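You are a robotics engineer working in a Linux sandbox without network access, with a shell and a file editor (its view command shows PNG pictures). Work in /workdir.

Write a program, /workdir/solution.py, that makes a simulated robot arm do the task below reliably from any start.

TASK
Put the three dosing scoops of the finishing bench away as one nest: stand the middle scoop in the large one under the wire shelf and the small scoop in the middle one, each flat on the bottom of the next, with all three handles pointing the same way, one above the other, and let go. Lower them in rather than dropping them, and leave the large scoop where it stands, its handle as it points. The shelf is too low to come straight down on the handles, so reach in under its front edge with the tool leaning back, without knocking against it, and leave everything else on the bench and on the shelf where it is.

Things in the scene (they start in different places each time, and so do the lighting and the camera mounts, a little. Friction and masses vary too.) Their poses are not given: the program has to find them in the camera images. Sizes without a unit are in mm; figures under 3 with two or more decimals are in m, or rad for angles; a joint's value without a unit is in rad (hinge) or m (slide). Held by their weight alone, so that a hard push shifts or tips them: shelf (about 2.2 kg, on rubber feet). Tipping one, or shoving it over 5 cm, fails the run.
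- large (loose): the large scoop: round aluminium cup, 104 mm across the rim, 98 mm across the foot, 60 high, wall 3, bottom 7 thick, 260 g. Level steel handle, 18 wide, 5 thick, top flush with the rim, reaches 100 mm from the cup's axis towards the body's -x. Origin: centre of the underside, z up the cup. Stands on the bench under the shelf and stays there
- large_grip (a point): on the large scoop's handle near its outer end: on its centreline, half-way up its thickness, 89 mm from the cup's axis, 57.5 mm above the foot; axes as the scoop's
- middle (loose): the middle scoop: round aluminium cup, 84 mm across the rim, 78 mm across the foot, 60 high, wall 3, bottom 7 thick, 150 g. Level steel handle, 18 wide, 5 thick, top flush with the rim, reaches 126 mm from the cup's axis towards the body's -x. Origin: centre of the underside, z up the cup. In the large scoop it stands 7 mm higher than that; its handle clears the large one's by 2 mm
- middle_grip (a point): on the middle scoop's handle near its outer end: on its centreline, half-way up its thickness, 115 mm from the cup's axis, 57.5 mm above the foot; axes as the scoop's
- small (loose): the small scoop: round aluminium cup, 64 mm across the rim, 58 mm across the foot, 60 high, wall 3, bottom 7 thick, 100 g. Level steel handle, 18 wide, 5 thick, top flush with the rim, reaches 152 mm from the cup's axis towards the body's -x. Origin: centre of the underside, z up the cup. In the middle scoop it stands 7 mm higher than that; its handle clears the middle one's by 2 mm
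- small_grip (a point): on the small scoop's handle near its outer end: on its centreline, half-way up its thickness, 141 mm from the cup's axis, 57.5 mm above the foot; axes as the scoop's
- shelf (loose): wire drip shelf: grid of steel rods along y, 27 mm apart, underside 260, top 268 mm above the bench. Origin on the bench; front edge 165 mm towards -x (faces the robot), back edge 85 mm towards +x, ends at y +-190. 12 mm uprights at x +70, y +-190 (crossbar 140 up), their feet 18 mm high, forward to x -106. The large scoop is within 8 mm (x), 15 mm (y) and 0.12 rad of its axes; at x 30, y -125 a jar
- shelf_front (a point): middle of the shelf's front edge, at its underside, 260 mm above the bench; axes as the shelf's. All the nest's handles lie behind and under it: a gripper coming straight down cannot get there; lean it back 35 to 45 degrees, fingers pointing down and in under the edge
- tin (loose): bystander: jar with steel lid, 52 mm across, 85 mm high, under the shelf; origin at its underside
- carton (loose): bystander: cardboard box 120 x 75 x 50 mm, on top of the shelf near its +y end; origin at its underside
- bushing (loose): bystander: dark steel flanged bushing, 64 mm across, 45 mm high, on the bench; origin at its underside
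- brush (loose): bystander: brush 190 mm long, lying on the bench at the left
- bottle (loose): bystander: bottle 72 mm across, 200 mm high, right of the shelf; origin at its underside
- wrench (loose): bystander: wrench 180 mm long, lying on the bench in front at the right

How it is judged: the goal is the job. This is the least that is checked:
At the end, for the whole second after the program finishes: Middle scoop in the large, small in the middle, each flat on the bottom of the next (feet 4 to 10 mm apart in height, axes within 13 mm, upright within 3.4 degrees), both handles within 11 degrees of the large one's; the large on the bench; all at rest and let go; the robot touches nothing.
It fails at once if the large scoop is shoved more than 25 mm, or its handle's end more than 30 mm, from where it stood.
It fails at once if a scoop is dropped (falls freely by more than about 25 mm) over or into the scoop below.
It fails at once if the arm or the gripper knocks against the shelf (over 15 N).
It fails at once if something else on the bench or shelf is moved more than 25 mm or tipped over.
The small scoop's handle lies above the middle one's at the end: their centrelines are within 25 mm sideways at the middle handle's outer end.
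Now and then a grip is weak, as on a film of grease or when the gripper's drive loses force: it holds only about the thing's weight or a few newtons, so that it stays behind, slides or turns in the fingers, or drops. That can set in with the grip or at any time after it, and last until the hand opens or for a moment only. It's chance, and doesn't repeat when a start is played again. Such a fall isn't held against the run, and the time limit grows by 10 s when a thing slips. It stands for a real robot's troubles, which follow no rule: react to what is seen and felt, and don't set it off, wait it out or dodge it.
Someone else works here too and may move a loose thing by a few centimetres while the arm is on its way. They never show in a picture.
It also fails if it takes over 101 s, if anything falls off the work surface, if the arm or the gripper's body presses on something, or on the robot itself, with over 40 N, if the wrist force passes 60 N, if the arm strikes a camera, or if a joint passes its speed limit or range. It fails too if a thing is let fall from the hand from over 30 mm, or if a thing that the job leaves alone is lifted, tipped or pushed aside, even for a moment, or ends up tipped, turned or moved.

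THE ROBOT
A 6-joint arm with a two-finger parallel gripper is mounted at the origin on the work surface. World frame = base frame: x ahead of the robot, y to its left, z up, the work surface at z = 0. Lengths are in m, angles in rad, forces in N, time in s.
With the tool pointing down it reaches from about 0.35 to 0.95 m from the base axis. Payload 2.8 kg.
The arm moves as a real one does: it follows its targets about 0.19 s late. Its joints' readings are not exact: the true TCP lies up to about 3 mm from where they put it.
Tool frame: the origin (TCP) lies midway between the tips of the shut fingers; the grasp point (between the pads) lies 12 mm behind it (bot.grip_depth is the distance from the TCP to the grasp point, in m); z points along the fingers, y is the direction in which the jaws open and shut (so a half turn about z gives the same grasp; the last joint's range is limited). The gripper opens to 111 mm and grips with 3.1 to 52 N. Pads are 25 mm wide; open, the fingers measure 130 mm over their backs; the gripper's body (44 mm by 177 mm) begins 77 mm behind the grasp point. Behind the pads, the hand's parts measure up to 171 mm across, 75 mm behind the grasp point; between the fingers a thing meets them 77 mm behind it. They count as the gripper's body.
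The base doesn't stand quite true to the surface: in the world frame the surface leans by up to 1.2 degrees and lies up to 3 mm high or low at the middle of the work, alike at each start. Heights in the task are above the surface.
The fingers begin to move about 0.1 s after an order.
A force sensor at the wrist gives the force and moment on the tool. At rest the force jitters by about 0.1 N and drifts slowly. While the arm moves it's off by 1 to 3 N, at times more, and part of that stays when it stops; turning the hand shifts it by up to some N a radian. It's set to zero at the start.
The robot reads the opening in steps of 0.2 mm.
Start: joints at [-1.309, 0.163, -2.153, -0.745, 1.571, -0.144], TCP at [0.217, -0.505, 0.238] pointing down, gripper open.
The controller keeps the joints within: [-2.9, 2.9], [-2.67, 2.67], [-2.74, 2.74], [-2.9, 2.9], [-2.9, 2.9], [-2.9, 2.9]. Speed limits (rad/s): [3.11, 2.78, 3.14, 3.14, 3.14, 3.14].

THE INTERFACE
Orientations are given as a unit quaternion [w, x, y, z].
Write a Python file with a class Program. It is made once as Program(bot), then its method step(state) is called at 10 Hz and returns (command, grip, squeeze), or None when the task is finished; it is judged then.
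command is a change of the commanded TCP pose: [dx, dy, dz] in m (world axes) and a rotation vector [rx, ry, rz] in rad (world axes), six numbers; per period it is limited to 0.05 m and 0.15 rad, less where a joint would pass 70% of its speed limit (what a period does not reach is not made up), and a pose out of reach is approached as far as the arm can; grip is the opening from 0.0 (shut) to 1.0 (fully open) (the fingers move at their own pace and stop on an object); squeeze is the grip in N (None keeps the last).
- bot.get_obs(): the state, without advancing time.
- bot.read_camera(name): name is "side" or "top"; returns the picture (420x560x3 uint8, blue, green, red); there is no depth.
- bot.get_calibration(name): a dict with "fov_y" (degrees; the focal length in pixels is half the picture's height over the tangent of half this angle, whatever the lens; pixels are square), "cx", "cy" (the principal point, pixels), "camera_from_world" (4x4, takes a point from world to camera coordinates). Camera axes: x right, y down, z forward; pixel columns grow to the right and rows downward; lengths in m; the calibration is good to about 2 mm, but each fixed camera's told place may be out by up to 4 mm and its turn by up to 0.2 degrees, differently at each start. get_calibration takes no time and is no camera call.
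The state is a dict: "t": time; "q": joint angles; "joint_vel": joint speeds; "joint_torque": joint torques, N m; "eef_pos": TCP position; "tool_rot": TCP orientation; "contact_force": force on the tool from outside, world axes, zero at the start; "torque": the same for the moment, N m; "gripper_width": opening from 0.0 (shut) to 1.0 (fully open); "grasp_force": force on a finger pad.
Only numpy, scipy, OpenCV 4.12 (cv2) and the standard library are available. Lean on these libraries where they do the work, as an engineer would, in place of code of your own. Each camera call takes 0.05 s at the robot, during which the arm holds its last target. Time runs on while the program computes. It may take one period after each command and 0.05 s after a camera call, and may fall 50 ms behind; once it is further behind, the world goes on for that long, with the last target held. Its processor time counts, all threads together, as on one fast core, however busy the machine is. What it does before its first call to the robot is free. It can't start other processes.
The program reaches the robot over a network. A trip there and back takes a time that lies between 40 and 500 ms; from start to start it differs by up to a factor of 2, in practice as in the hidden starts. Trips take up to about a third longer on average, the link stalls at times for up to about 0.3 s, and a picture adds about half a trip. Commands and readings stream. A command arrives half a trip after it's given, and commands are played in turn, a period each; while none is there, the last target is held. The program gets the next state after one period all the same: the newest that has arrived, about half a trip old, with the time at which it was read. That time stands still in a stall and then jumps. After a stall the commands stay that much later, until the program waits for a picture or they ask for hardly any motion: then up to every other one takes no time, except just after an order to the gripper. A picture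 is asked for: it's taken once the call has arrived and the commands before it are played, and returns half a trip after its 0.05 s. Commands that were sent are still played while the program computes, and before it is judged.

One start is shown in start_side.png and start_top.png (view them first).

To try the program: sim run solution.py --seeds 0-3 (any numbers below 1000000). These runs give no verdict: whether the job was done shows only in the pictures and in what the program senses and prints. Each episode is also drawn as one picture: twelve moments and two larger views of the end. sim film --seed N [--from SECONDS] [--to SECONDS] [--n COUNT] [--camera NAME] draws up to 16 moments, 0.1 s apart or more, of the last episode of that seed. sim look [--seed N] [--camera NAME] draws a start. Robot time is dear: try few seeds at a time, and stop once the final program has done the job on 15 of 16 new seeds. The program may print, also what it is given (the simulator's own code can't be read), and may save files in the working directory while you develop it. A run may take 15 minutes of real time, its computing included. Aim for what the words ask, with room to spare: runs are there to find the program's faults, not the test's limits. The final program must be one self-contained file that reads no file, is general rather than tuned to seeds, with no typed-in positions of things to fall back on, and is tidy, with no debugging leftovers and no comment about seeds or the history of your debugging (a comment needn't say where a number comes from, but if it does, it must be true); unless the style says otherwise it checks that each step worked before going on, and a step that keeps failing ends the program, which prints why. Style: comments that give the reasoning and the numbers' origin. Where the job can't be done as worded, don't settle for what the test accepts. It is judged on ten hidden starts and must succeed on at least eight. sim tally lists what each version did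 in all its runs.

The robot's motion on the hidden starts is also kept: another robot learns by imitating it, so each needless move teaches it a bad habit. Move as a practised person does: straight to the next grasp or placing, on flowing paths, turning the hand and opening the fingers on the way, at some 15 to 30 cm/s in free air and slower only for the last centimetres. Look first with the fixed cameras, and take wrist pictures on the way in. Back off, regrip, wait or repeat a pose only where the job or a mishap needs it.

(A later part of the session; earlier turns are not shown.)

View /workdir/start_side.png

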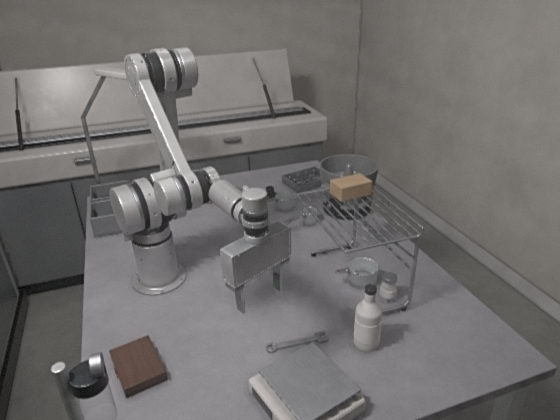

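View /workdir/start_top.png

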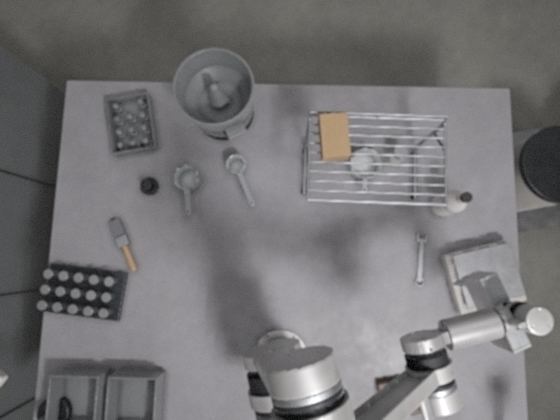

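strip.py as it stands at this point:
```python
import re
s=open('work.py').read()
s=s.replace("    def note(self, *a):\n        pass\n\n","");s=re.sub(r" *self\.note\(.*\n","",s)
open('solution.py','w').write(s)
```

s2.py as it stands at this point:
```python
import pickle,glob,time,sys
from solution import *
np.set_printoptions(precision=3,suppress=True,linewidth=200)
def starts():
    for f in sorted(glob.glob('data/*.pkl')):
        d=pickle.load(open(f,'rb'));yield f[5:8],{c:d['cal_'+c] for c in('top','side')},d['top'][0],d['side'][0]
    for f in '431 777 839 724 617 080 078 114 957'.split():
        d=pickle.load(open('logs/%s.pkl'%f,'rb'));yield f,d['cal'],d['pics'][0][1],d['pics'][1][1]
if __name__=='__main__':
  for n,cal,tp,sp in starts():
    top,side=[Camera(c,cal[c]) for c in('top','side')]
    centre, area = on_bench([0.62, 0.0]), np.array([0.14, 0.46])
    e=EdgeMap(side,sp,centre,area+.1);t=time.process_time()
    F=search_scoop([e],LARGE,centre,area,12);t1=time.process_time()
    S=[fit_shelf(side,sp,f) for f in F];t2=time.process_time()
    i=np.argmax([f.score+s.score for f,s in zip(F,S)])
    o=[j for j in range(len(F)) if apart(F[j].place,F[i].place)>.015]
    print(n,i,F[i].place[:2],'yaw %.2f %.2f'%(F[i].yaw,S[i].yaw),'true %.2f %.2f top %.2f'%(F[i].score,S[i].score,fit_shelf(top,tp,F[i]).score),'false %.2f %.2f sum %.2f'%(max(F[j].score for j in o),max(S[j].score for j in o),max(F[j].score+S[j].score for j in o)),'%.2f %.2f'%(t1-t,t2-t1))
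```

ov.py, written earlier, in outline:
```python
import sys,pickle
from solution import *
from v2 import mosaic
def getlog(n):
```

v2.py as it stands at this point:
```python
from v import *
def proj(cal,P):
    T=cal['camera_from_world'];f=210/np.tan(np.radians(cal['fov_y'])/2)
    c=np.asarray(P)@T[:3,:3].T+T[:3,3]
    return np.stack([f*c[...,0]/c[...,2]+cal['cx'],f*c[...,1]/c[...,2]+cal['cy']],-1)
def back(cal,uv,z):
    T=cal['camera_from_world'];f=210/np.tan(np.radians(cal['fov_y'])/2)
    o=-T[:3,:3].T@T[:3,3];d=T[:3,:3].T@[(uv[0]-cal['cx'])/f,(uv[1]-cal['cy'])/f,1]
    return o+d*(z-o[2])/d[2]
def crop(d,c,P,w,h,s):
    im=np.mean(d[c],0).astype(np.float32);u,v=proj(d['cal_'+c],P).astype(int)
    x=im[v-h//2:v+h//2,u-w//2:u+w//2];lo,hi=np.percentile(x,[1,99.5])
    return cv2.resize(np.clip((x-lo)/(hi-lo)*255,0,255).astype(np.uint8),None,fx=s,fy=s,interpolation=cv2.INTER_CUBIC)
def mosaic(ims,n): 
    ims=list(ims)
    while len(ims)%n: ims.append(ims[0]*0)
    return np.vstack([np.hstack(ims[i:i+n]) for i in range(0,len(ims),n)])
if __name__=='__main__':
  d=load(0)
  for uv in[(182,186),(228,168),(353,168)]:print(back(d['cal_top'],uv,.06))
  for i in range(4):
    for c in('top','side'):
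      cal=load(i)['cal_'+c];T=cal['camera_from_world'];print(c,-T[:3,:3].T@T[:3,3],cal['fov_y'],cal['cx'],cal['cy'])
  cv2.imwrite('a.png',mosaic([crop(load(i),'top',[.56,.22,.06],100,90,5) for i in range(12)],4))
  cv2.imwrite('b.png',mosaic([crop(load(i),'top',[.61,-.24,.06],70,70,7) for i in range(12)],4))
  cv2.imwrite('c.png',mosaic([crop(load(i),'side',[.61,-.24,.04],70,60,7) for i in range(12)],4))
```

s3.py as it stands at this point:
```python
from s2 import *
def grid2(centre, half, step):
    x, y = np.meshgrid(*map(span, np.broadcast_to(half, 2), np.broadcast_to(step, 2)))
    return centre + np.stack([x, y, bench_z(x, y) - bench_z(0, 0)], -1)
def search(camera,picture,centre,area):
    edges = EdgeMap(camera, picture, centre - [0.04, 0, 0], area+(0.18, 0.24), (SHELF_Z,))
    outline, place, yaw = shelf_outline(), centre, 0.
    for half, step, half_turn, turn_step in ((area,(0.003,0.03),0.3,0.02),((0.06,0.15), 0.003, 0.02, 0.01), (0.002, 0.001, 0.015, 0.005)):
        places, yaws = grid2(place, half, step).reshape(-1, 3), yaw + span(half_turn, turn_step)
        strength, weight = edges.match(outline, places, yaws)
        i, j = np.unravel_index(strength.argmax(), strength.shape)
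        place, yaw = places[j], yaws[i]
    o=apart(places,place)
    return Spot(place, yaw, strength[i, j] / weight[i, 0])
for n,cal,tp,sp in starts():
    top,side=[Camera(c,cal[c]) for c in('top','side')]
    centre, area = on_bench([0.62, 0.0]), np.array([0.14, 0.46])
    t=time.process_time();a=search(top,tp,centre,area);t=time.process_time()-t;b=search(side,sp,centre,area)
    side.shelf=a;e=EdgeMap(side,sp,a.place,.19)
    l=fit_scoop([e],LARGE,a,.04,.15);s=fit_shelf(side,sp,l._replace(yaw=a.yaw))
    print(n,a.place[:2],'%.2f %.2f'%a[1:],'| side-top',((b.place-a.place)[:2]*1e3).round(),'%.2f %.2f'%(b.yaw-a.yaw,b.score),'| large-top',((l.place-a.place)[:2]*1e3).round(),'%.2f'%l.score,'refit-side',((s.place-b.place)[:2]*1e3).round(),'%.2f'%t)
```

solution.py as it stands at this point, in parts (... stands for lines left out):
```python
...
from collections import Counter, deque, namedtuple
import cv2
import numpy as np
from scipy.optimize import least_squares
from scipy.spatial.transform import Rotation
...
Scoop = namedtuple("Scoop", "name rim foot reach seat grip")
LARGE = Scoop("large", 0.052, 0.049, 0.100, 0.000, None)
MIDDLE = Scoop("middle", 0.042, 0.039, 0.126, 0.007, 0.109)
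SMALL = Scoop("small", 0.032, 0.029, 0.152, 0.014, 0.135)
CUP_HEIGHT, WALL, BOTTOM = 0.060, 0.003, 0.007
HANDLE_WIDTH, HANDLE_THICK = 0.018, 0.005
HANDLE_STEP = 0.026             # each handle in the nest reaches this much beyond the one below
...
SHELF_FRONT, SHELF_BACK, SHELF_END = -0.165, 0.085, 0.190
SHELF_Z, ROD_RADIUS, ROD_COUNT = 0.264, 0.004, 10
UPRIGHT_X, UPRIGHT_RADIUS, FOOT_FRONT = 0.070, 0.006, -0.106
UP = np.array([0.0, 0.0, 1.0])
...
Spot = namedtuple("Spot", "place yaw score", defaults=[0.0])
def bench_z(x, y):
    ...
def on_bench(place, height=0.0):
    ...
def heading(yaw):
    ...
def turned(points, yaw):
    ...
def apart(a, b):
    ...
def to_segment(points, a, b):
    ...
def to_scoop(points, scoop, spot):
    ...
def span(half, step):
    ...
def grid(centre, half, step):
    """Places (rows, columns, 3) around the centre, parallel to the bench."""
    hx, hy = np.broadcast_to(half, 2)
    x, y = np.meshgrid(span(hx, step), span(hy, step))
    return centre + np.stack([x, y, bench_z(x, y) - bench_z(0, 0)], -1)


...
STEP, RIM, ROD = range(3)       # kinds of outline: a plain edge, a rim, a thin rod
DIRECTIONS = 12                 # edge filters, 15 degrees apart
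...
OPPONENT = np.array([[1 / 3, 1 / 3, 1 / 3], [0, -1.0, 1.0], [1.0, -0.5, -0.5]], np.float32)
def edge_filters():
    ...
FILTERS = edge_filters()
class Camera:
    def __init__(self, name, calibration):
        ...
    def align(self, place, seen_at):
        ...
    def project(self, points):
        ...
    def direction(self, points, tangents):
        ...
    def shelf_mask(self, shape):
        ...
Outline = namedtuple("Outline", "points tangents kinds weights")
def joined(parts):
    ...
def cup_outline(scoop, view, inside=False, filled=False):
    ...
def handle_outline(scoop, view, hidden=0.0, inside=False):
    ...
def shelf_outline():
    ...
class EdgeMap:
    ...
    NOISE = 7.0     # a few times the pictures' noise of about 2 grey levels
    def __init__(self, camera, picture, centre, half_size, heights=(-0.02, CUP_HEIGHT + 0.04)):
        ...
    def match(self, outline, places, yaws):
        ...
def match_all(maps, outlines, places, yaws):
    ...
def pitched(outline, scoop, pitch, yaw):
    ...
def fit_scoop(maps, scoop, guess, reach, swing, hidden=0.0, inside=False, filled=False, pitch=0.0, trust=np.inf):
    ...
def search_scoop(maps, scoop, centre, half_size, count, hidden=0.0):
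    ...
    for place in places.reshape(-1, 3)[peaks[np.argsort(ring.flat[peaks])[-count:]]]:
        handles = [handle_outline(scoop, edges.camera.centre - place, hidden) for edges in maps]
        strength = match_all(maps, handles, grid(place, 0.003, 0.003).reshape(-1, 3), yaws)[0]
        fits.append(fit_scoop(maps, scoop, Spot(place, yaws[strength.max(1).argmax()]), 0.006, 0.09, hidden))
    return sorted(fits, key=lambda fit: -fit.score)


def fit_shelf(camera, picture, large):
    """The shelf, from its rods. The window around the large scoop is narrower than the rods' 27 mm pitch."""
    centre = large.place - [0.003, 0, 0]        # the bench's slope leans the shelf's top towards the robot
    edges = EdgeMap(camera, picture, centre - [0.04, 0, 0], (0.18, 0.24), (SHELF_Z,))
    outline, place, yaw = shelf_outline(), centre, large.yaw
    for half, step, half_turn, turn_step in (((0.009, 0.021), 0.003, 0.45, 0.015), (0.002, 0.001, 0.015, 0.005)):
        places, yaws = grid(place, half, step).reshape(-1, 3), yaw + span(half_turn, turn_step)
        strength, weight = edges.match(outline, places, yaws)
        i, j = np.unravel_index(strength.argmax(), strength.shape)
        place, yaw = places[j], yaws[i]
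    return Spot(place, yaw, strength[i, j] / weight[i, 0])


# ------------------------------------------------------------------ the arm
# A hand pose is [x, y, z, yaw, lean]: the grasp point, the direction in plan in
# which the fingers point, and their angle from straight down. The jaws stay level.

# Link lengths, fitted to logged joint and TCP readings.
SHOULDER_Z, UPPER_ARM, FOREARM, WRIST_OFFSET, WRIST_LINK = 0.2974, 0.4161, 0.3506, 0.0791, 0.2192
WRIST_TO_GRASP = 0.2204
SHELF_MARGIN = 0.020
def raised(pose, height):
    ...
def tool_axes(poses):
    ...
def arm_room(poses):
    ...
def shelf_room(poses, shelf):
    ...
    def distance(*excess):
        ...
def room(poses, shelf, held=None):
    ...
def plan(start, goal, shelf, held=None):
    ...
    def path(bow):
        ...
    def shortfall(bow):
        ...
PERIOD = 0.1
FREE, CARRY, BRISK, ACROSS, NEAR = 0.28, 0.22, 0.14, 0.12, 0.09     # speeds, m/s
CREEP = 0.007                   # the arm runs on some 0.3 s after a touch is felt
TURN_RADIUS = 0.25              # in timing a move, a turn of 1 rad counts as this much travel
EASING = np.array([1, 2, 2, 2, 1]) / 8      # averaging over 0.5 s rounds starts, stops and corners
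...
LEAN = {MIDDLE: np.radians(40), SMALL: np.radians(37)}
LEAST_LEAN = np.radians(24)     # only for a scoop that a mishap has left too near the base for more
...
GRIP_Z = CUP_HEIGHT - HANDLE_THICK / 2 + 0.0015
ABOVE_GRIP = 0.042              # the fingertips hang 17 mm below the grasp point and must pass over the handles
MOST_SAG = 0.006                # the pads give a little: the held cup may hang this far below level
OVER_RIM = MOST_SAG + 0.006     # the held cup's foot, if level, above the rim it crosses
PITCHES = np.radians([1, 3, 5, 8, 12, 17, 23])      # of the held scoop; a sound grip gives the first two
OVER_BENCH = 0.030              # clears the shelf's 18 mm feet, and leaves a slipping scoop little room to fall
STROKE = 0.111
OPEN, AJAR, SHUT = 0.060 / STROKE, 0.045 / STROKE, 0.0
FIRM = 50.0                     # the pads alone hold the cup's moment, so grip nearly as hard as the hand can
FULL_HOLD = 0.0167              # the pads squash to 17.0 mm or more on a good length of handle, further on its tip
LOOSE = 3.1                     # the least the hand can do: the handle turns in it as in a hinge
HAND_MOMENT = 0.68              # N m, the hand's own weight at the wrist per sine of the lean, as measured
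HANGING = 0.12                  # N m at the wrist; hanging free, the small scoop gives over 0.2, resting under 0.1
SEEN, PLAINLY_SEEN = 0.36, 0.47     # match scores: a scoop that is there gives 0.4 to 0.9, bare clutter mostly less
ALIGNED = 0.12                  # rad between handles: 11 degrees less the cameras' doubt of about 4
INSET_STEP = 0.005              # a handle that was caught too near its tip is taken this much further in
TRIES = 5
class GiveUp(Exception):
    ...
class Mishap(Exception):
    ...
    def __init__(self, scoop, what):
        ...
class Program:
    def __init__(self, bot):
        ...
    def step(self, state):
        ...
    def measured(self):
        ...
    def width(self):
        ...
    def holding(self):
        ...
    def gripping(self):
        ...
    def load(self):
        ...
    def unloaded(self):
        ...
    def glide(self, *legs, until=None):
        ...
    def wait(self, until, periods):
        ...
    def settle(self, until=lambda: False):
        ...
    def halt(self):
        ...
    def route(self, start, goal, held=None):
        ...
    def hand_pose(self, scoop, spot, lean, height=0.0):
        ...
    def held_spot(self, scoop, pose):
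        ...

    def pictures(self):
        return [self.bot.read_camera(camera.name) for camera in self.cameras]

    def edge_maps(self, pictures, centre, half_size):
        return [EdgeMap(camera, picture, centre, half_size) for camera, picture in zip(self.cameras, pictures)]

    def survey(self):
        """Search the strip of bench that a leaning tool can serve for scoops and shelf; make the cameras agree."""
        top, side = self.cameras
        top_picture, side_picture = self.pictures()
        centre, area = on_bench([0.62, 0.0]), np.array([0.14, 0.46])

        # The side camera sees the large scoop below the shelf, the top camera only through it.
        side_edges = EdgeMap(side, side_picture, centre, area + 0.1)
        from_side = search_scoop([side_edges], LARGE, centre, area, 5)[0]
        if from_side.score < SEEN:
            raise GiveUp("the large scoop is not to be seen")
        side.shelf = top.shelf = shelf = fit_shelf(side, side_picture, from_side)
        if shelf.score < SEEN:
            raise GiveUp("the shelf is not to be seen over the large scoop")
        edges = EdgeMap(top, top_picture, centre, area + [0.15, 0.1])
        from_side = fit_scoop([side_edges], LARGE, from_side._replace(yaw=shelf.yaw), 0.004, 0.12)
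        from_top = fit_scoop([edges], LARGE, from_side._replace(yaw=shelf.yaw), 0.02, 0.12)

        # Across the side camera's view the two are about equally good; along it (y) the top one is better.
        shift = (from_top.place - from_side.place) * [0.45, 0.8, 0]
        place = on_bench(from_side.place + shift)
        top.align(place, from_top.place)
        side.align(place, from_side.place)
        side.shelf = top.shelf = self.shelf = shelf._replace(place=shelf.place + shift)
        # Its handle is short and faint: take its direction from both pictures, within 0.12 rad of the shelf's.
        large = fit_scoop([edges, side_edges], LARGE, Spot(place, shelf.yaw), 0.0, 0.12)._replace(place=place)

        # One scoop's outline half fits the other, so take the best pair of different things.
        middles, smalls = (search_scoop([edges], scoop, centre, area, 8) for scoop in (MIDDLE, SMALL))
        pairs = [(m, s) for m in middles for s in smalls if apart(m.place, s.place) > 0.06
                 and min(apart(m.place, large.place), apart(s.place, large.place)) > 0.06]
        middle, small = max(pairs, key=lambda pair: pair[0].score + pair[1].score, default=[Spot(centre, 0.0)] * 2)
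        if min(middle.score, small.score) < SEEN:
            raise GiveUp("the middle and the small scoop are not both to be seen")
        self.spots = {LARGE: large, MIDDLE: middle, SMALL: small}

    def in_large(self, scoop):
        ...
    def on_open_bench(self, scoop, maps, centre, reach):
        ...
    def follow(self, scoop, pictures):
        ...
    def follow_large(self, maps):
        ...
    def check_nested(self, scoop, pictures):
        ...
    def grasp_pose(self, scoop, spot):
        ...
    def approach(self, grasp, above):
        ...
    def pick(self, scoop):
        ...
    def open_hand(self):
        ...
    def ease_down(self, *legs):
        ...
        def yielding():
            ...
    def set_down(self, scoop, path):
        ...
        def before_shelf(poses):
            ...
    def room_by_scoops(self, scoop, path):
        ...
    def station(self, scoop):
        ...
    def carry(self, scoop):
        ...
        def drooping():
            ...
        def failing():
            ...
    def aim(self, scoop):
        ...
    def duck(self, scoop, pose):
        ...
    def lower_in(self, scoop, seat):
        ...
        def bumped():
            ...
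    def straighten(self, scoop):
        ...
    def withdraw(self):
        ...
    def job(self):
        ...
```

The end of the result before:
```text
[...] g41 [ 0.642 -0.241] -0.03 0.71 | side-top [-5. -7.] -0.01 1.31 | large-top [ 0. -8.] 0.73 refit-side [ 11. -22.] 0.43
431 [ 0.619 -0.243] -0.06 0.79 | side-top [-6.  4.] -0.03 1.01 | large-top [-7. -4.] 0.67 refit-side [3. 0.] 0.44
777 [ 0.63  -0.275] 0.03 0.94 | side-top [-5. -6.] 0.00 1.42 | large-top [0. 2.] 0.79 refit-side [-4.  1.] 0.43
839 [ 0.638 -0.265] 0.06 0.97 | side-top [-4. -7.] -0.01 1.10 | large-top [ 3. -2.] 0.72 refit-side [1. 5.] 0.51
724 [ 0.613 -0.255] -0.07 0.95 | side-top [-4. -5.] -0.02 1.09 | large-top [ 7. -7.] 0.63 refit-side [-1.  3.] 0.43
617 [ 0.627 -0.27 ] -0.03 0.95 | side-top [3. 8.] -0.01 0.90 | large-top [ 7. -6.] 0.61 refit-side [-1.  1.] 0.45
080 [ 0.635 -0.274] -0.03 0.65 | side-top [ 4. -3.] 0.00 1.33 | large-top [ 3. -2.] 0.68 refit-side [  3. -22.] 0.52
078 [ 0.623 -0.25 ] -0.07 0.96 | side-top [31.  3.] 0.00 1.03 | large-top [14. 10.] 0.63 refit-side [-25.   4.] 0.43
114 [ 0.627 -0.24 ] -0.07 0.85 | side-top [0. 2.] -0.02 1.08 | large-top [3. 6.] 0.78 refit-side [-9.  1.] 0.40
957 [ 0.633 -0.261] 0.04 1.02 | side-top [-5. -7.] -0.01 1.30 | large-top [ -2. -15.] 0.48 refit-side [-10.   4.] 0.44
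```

```bash
cd /workdir && cat > e10.py <<'EOF'
from ed import edit
edit([
("""    hx, hy = np.broadcast_to(half, 2)
    x, y = np.meshgrid(span(hx, step), span(hy, step))
""","""    x, y = np.meshgrid(*map(span, np.broadcast_to(half, 2), np.broadcast_to(step, 2)))
"""),
(('def fit_shelf(','# ------------------------------------------------------------------ the arm'),
'''def fit_shelf(camera, picture, guess, *grids):
    """The shelf near a guess, from its rods, on one grid of (half size, step, half turn, step) after the other."""
    edges = EdgeMap(camera, picture, guess.place - [0.04, 0, 0], np.add(grids[0][0], (0.17, 0.22)), (SHELF_Z,))
    outline, place, yaw = shelf_outline(), guess.place, guess.yaw
    for half, step, half_turn, turn_step in (*grids, (0.002, 0.001, 0.015, 0.005)):
        places, yaws = grid(place, half, step).reshape(-1, 3), yaw + span(half_turn, turn_step)
        strength, weight = edges.match(outline, places, yaws)
        i, j = np.unravel_index(strength.argmax(), strength.shape)
        place, yaw = places[j], yaws[i]
    return Spot(place, yaw, strength[i, j] / weight[i, 0])


'''),
(("        # The side camera sees the large scoop below the shelf","        edges = EdgeMap(top, top_picture"),
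'''        # The shelf is the plainest thing, so it comes first. Along its rods, long steps will do to begin with.
        shelf = fit_shelf(top, top_picture, Spot(centre, 0.0),
                          (area, (0.003, 0.03), 0.3, 0.02), ((0.06, 0.15), 0.003, 0.02, 0.01))
        if shelf.score < SEEN:
            raise GiveUp("the shelf is not to be seen")
        # The side camera sees the large scoop below the shelf, the top camera only through it.
        side_edges = EdgeMap(side, side_picture, shelf.place, 0.17)
        from_side = fit_scoop([side_edges], LARGE, shelf, 0.046, 0.15)
        if from_side.score < SEEN:
            raise GiveUp("the large scoop is not to be seen under the shelf")
        # The rods look alike, so settle which is which by the scoop, in a window narrower than their 27 mm pitch.
        # The bench's slope leans the shelf's top some 3 mm towards the robot.
        over_scoop = Spot(from_side.place - [0.003, 0, 0], shelf.yaw)
        side.shelf = top.shelf = shelf = fit_shelf(side, side_picture, over_scoop, ((0.009, 0.021), 0.003, 0.06, 0.015))
'''),
])
EOF
cat ed.py; cp work.py work_v11.py; cp solution.py sol_old.py; python3 e10.py && python3 strip.py && grep -n "def fit_shelf" -A16 solution.py && grep -n "def survey" -A32 solution.py
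```

```text
def edit(pairs,f='work.py'):
    s=open(f).read()
    for a,b in pairs:
        if isinstance(a,tuple):
            assert s.count(a[0])==1,(s.count(a[0]),a[0]); i=s.index(a[0]); j=s.index(a[1],i) if a[1] else len(s); s=s[:i]+b+s[j:]
        else:
            assert s.count(a)==1,(s.count(a),a); s=s.replace(a,b)
    open(f,'w').write(s)
326:def fit_shelf(camera, picture, guess, *grids):
327-    """The shelf near a guess, from its rods, on one grid of (half size, step, half turn, step) after the other."""
328-    edges = EdgeMap(camera, picture, guess.place - [0.04, 0, 0], np.add(grids[0][0], (0.17, 0.22)), (SHELF_Z,))
329-    outline, place, yaw = shelf_outline(), guess.place, guess.yaw
330-    for half, step, half_turn, turn_step in (*grids, (0.002, 0.001, 0.015, 0.005)):
331-        places, yaws = grid(place, half, step).reshape(-1, 3), yaw + span(half_turn, turn_step)
332-        strength, weight = edges.match(outline, places, yaws)
333-        i, j = np.unravel_index(strength.argmax(), strength.shape)
334-        place, yaw = places[j], yaws[i]
335-    return Spot(place, yaw, strength[i, j] / weight[i, 0])
336-
337-
338-# ------------------------------------------------------------------ the arm
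339-# A hand pose is [x, y, z, yaw, lean]: the grasp point, the direction in plan in
340-# which the fingers point, and their angle from straight down. The jaws stay level.
341-
342-# Link lengths, fitted to logged joint and TCP readings.
595:    def survey(self):
596-        """Search the strip of bench that a leaning tool can serve for scoops and shelf; make the cameras agree."""
597-        top, side = self.cameras
598-        top_picture, side_picture = self.pictures()
599-        centre, area = on_bench([0.62, 0.0]), np.array([0.14, 0.46])
600-
601-        # The shelf is the plainest thing, so it comes first. Along its rods, long steps will do to begin with.
602-        shelf = fit_shelf(top, top_picture, Spot(centre, 0.0),
603-                          (area, (0.003, 0.03), 0.3, 0.02), ((0.06, 0.15), 0.003, 0.02, 0.01))
604-        if shelf.score < SEEN:
605-            raise GiveUp("the shelf is not to be seen")
606-        # The side camera sees the large scoop below the shelf, the top camera only through it.
607-        side_edges = EdgeMap(side, side_picture, shelf.place, 0.17)
608-        from_side = fit_scoop([side_edges], LARGE, shelf, 0.046, 0.15)
609-        if from_side.score < SEEN:
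610-            raise GiveUp("the large scoop is not to be seen under the shelf")
611-        # The rods look alike, so settle which is which by the scoop, in a window narrower than their 27 mm pitch.
612-        # The bench's slope leans the shelf's top some 3 mm towards the robot.
613-        over_scoop = Spot(from_side.place - [0.003, 0, 0], shelf.yaw)
614-        side.shelf = top.shelf = shelf = fit_shelf(side, side_picture, over_scoop, ((0.009, 0.021), 0.003, 0.06, 0.015))
615-        edges = EdgeMap(top, top_picture, centre, area + [0.15, 0.1])
616-        from_side = fit_scoop([side_edges], LARGE, from_side._replace(yaw=shelf.yaw), 0.004, 0.12)
617-        from_top = fit_scoop([edges], LARGE, from_side._replace(yaw=shelf.yaw), 0.02, 0.12)
618-
619-        # Across the side camera's view the two are about equally good; along it (y) the top one is better.
620-        shift = (from_top.place - from_side.place) * [0.45, 0.8, 0]
621-        place = on_bench(from_side.place + shift)
622-        top.align(place, from_top.place)
623-        side.align(place, from_side.place)
624-        side.shelf = top.shelf = self.shelf = shelf._replace(place=shelf.place + shift)
625-        # Its handle is short and faint: take its direction from both pictures, within 0.12 rad of the shelf's.
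626-        large = fit_scoop([edges, side_edges], LARGE, Spot(place, shelf.yaw), 0.0, 0.12)._replace(place=place)
627-
```

```bash
cd /workdir && python3 - <<'EOF'
from ed import edit
edit([("        from_side = fit_scoop([side_edges], LARGE, from_side._replace(yaw=shelf.yaw), 0.004, 0.12)\n",""),
("fit_scoop([side_edges], LARGE, shelf, 0.046, 0.15)","fit_scoop([side_edges], LARGE, shelf, 0.046, 0.12)")])
EOF
python3 strip.py; cat > s4.py <<'EOF'
from s2 import *
import solution, sol_old
from ov import overlay
from v2 import mosaic
def run(M,cal,tp,sp):
    p=M.Program.__new__(M.Program);p.cameras=[M.Camera(c,cal[c]) for c in('top','side')];p.pictures=lambda:[tp,sp]
    try: p.survey()
    except M.GiveUp as e: print(M.__name__,e);return None
    return p
A=[];B=[];C=[]
for n,cal,tp,sp in starts():
    t=time.process_time();p=run(solution,cal,tp,sp);t=time.process_time()-t;o=run(sol_old,cal,tp,sp)
    S=p.spots;L,M_,Sm=S[LARGE],S[MIDDLE],S[SMALL]
    top=p.cameras[0];sh=top.shelf;top.shelf=None
    a=fit_shelf(top,tp,p.shelf,((.04,.04),.003,.03,.015));top.shelf=sh
    print(n,'%.2f'%t,'scores',np.array([s.score for s in(p.shelf,L,M_,Sm)]).round(2),'top shelf-used',((a.place-p.shelf.place)[:2]*1e3).round(),'L-shelf',(turned(L.place-p.shelf.place,-p.shelf.yaw)[:2]*1e3).round(),'%.2f'%(L.yaw-p.shelf.yaw),
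      o and ['%.0f/%.2f'%(apart(x.place,y.place)*1e3,x.yaw-y.yaw) for x,y in zip([p.shelf,*S.values()],[o.shelf,*o.spots.values()])])
    A.append(overlay(top,tp,[(MIDDLE,M_),(SMALL,Sm)],(M_.place+Sm.place)/2+[-.04,0,.06],120,2))
    B.append(overlay(top,tp,[(LARGE,L)],L.place+[-.02,0,.06],60,4))
cv2.imwrite('a.png',mosaic(A[12:],8));cv2.imwrite('b.png',mosaic(B[12:],8))
EOF
python3 s4.py
```

View /workdir/a.png

View /workdir/b.png

```text
g00 0.86 scores [1.36 0.7  0.69 0.78] top shelf-used [0. 4.] L-shelf [ 7. 18.] 0.07 ['1/-0.00', '0/-0.00', '0/0.00', '0/0.00']
g01 0.62 scores [1.3  0.78 0.85 0.75] top shelf-used [-1.  6.] L-shelf [ 5. 13.] -0.14 ['0/0.00', '0/0.00', '0/0.00', '0/0.00']
g02 0.58 scores [1.18 0.64 0.66 0.69] top shelf-used [ 3. 10.] L-shelf [ 8. -5.] 0.04 ['0/-0.00', '0/-0.00', '0/0.00', '0/0.00']
g03 0.61 scores [1.04 0.64 0.69 0.67] top shelf-used [ 0. -2.] L-shelf [ 4. -3.] -0.05 ['0/-0.00', '0/0.00', '0/0.00', '0/0.00']
g04 0.53 scores [1.53 0.77 0.74 0.84] top shelf-used [ 1. -4.] L-shelf [-4.  2.] 0.01 ['1/0.00', '0/0.00', '0/0.00', '0/0.00']
g05 0.63 scores [1.3  0.66 0.68 0.71] top shelf-used [1. 6.] L-shelf [-4.  3.] -0.08 ['0/0.00', '0/-0.00', '0/0.00', '0/0.00']
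g06 0.56 scores [1.29 0.82 0.68 0.8 ] top shelf-used [ 0. -1.] L-shelf [-1. 11.] 0.10 ['1/0.01', '0/0.01', '0/0.00', '0/0.00']
g07 0.55 scores [1.   0.56 0.69 0.7 ] top shelf-used [-4. -1.] L-shelf [10.  5.] 0.00 ['0/0.00', '0/0.00', '0/0.00', '0/0.00']
g08 0.74 scores [1.13 0.64 0.84 0.85] top shelf-used [-2.  3.] L-shelf [10. -6.] -0.04 ['0/-0.00', '0/-0.00', '0/0.00', '0/0.00']
g09 0.60 scores [1.38 0.67 0.72 0.74] top shelf-used [2. 6.] L-shelf [-2. 10.] -0.05 ['0/0.00', '0/0.00', '0/0.00', '0/0.00']
g10 0.66 scores [1.31 0.72 0.61 0.6 ] top shelf-used [-3.  7.] L-shelf [-1.  9.] -0.02 ['0/0.00', '0/-0.00', '0/0.00', '0/0.00']
g11 0.49 scores [1.06 0.56 0.8  0.69] top shelf-used [ 0. -2.] L-shelf [-4. 15.] -0.04 ['0/0.00', '0/0.00', '0/0.00', '0/0.00']
g12 0.52 scores [1.23 0.6  0.67 0.66] top shelf-used [-6.  6.] L-shelf [0. 2.] 0.05 ['0/0.00', '0/0.00', '0/0.00', '0/0.00']
g13 0.66 scores [0.94 0.57 0.73 0.63] top shelf-used [-8. 13.] L-shelf [ 2. 11.] 0.01 ['0/-0.00', '0/0.00', '0/0.00', '0/0.00']
g14 0.70 scores [1.1  0.48 0.54 0.68] top shelf-used [-3.  7.] L-shelf [-1. 20.] 0.01 ['1/0.00', '0/-0.01', '1/-0.01', '0/0.00']
g15 0.86 scores [0.96 0.66 0.67 0.66] top shelf-used [-1.  4.] L-shelf [4. 4.] 0.01 ['2/-0.01', '0/-0.00', '0/0.00', '0/0.00']
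g16 0.71 scores [1.29 0.7  0.8  0.77] top shelf-used [ 2. -3.] L-shelf [  8. -14.] 0.09 ['0/0.00', '0/0.00', '0/0.00', '0/0.00']
g17 0.86 scores [1.12 0.76 0.83 0.77] top shelf-used [0. 2.] L-shelf [  4. -12.] -0.07 ['0/0.00', '0/0.00', '0/0.00', '0/0.00']
g18 0.88 scores [1.39 0.89 0.81 0.85] top shelf-used [ 3. -2.] L-shelf [ -6. -10.] -0.08 ['0/0.00', '0/0.00', '0/0.00', '0/0.00']
g19 0.73 scores [1.21 0.55 0.8  0.86] top shelf-used [ 2. -3.] L-shelf [ 7. -2.] -0.07 ['0/0.00', '0/0.00', '0/0.00', '0/0.00']
g20 0.94 scores [1.25 0.71 0.77 0.78] top shelf-used [  1. -13.] L-shelf [-3. -3.] 0.06 ['9/0.00', '0/-0.00', '0/0.00', '0/0.00']
g21 0.78 scores [0.89 0.52 0.86 0.69] top shelf-used [-6. 11.] L-shelf [ 9. 16.] 0.08 ['1/-0.00', '0/-0.00', '0/0.01', '0/0.00']
g22 0.92 scores [1.07 0.6  0.76 0.76] top shelf-used [-3.  2.] L-shelf [-6.  0.] 0.00 ['81/0.13', '108/-0.01', '9/0.00', '9/0.00']
g23 0.86 scores [1.27 0.58 0.72 0.85] top shelf-used [-1. -1.] L-shelf [-2. 16.] 0.05 ['1/-0.00', '0/0.00', '0/0.00', '0/0.00']
g24 0.64 scores [1.46 0.66 0.77 0.71] top shelf-used [ 0. -5.] L-shelf [-1. -5.] -0.06 ['0/-0.00', '0/-0.03', '0/0.00', '0/0.00']
g25 0.83 scores [1.25 0.69 0.82 0.8 ] top shelf-used [4. 0.] L-shelf [ 2. 11.] -0.08 ['2/0.00', '0/0.00', '0/0.00', '0/0.00']
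g26 0.68 scores [1.   0.6  0.75 0.64] top shelf-used [-1.  0.] L-shelf [ 4. 11.] -0.10 ['0/0.00', '0/0.00', '0/0.00', '0/0.00']
g27 0.83 scores [1.41 0.8  0.89 0.84] top shelf-used [-3. -2.] L-shelf [  2. -14.] 0.01 ['0/0.00', '0/0.00', '0/0.00', '0/0.00']
g28 0.65 scores [1.47 0.74 0.82 0.79] top shelf-used [-1. -4.] L-shelf [ 5. 11.] -0.01 ['1/-0.00', '0/0.01', '1/0.00', '0/0.00']
g29 0.86 scores [0.86 0.65 0.65 0.75] top shelf-used [1. 0.] L-shelf [3. 8.] 0.05 ['0/0.00', '0/0.00', '0/0.00', '0/0.00']
g30 0.73 scores [1.38 0.71 0.79 0.82] top shelf-used [-3.  3.] L-shelf [-4. -3.] -0.12 ['0/0.00', '0/0.00', '0/0.00', '0/0.00']
sol_old the shelf is not to be seen over the large scoop
g31 0.83 scores [1.12 0.58 0.81 0.79] top shelf-used [-1.  0.] L-shelf [-1.  7.] -0.10 None
sol_old the shelf is not to be seen over the large scoop
g32 0.71 scores [1.06 0.58 0.77 0.75] top shelf-used [3. 6.] L-shelf [5. 7.] 0.10 None
g33 0.80 scores [1.36 0.66 0.8  0.84] top shelf-used [0. 3.] L-shelf [ 7. -3.] -0.07 ['0/-0.00', '0/0.01', '0/0.00', '0/0.00']
g34 0.73 scores [1.37 0.77 0.85 0.82] top shelf-used [ 0. -2.] L-shelf [  8. -16.] 0.01 ['0/-0.00', '0/0.00', '0/0.00', '0/0.00']
g35 0.82 scores [1.34 0.74 0.82 0.85] top shelf-used [-1.  1.] L-shelf [ 5. -7.] 0.00 ['0/0.00', '0/0.00', '0/0.00', '0/0.00']
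g36 0.74 scores [1.22 0.79 0.78 0.73] top shelf-used [2. 4.] L-shelf [7. 8.] 0.12 ['0/0.00', '0/0.00', '0/0.00', '0/0.00']
g37 0.84 scores [1.49 0.81 0.8  0.91] top shelf-used [-2. -3.] L-shelf [6. 9.] 0.01 ['0/-0.00', '0/-0.00', '0/0.00', '0/0.00']
g38 0.74 scores [1.11 0.65 0.88 0.81] top shelf-used [ 5. -4.] L-shelf [  8. -13.] -0.07 ['0/0.00', '0/0.00', '0/0.00', '0/0.00']
g39 0.70 scores [1.13 0.73 0.8  0.8 ] top shelf-used [4. 0.] L-shelf [ 9. -3.] 0.13 ['1/-0.01', '0/-0.01', '1/0.00', '0/0.00']
g40 0.67 scores [1.09 0.59 0.69 0.88] top shelf-used [-17.  -9.] L-shelf [ -7. -20.] 0.02 ['0/0.00', '0/0.00', '0/0.00', '0/0.00']
g41 0.67 scores [1.31 0.7  0.67 0.68] top shelf-used [ 5. -3.] L-shelf [ 6. -5.] -0.03 ['5/0.01', '0/0.01', '1/0.01', '0/0.00']
431 0.63 scores [1.02 0.69 0.79 0.88] top shelf-used [-4.  0.] L-shelf [-1. -6.] -0.06 ['0/-0.00', '0/0.01', '1/0.00', '1/0.00']
777 0.61 scores [1.41 0.66 0.84 0.8 ] top shelf-used [1. 6.] L-shelf [6. 7.] 0.07 ['1/0.00', '0/-0.01', '0/0.00', '0/0.00']
839 0.60 scores [1.11 0.69 0.84 0.75] top shelf-used [5. 1.] L-shelf [8. 5.] 0.06 ['0/0.00', '0/0.00', '0/0.00', '0/0.00']
724 0.78 scores [1.09 0.64 0.85 0.84] top shelf-used [ 3. -2.] L-shelf [11. -1.] 0.10 ['0/-0.00', '1/0.00', '1/0.00', '0/0.00']
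617 0.76 scores [0.9  0.6  0.67 0.8 ] top shelf-used [ 1. -6.] L-shelf [  5. -14.] 0.14 ['0/0.00', '0/0.00', '0/0.00', '0/0.00']
080 0.73 scores [1.33 0.61 0.6  0.73] top shelf-used [3. 6.] L-shelf [-0.  2.] 0.07 ['0/-0.00', '0/-0.00', '0/0.00', '0/0.00']
078 0.78 scores [0.98 0.63 0.76 0.81] top shelf-used [-1.  0.] L-shelf [10.  4.] 0.04 ['1/0.00', '0/-0.00', '0/0.00', '0/0.00']
114 0.63 scores [1.08 0.75 0.74 0.81] top shelf-used [-1. -3.] L-shelf [3. 4.] 0.03 ['2/-0.01', '0/0.00', '0/0.00', '0/0.00']
sol_old the shelf is not to be seen over the large scoop
957 0.62 scores [1.3  0.51 0.76 0.78] top shelf-used [ 0. 10.] L-shelf [ 3. -8.] 0.13 None
```

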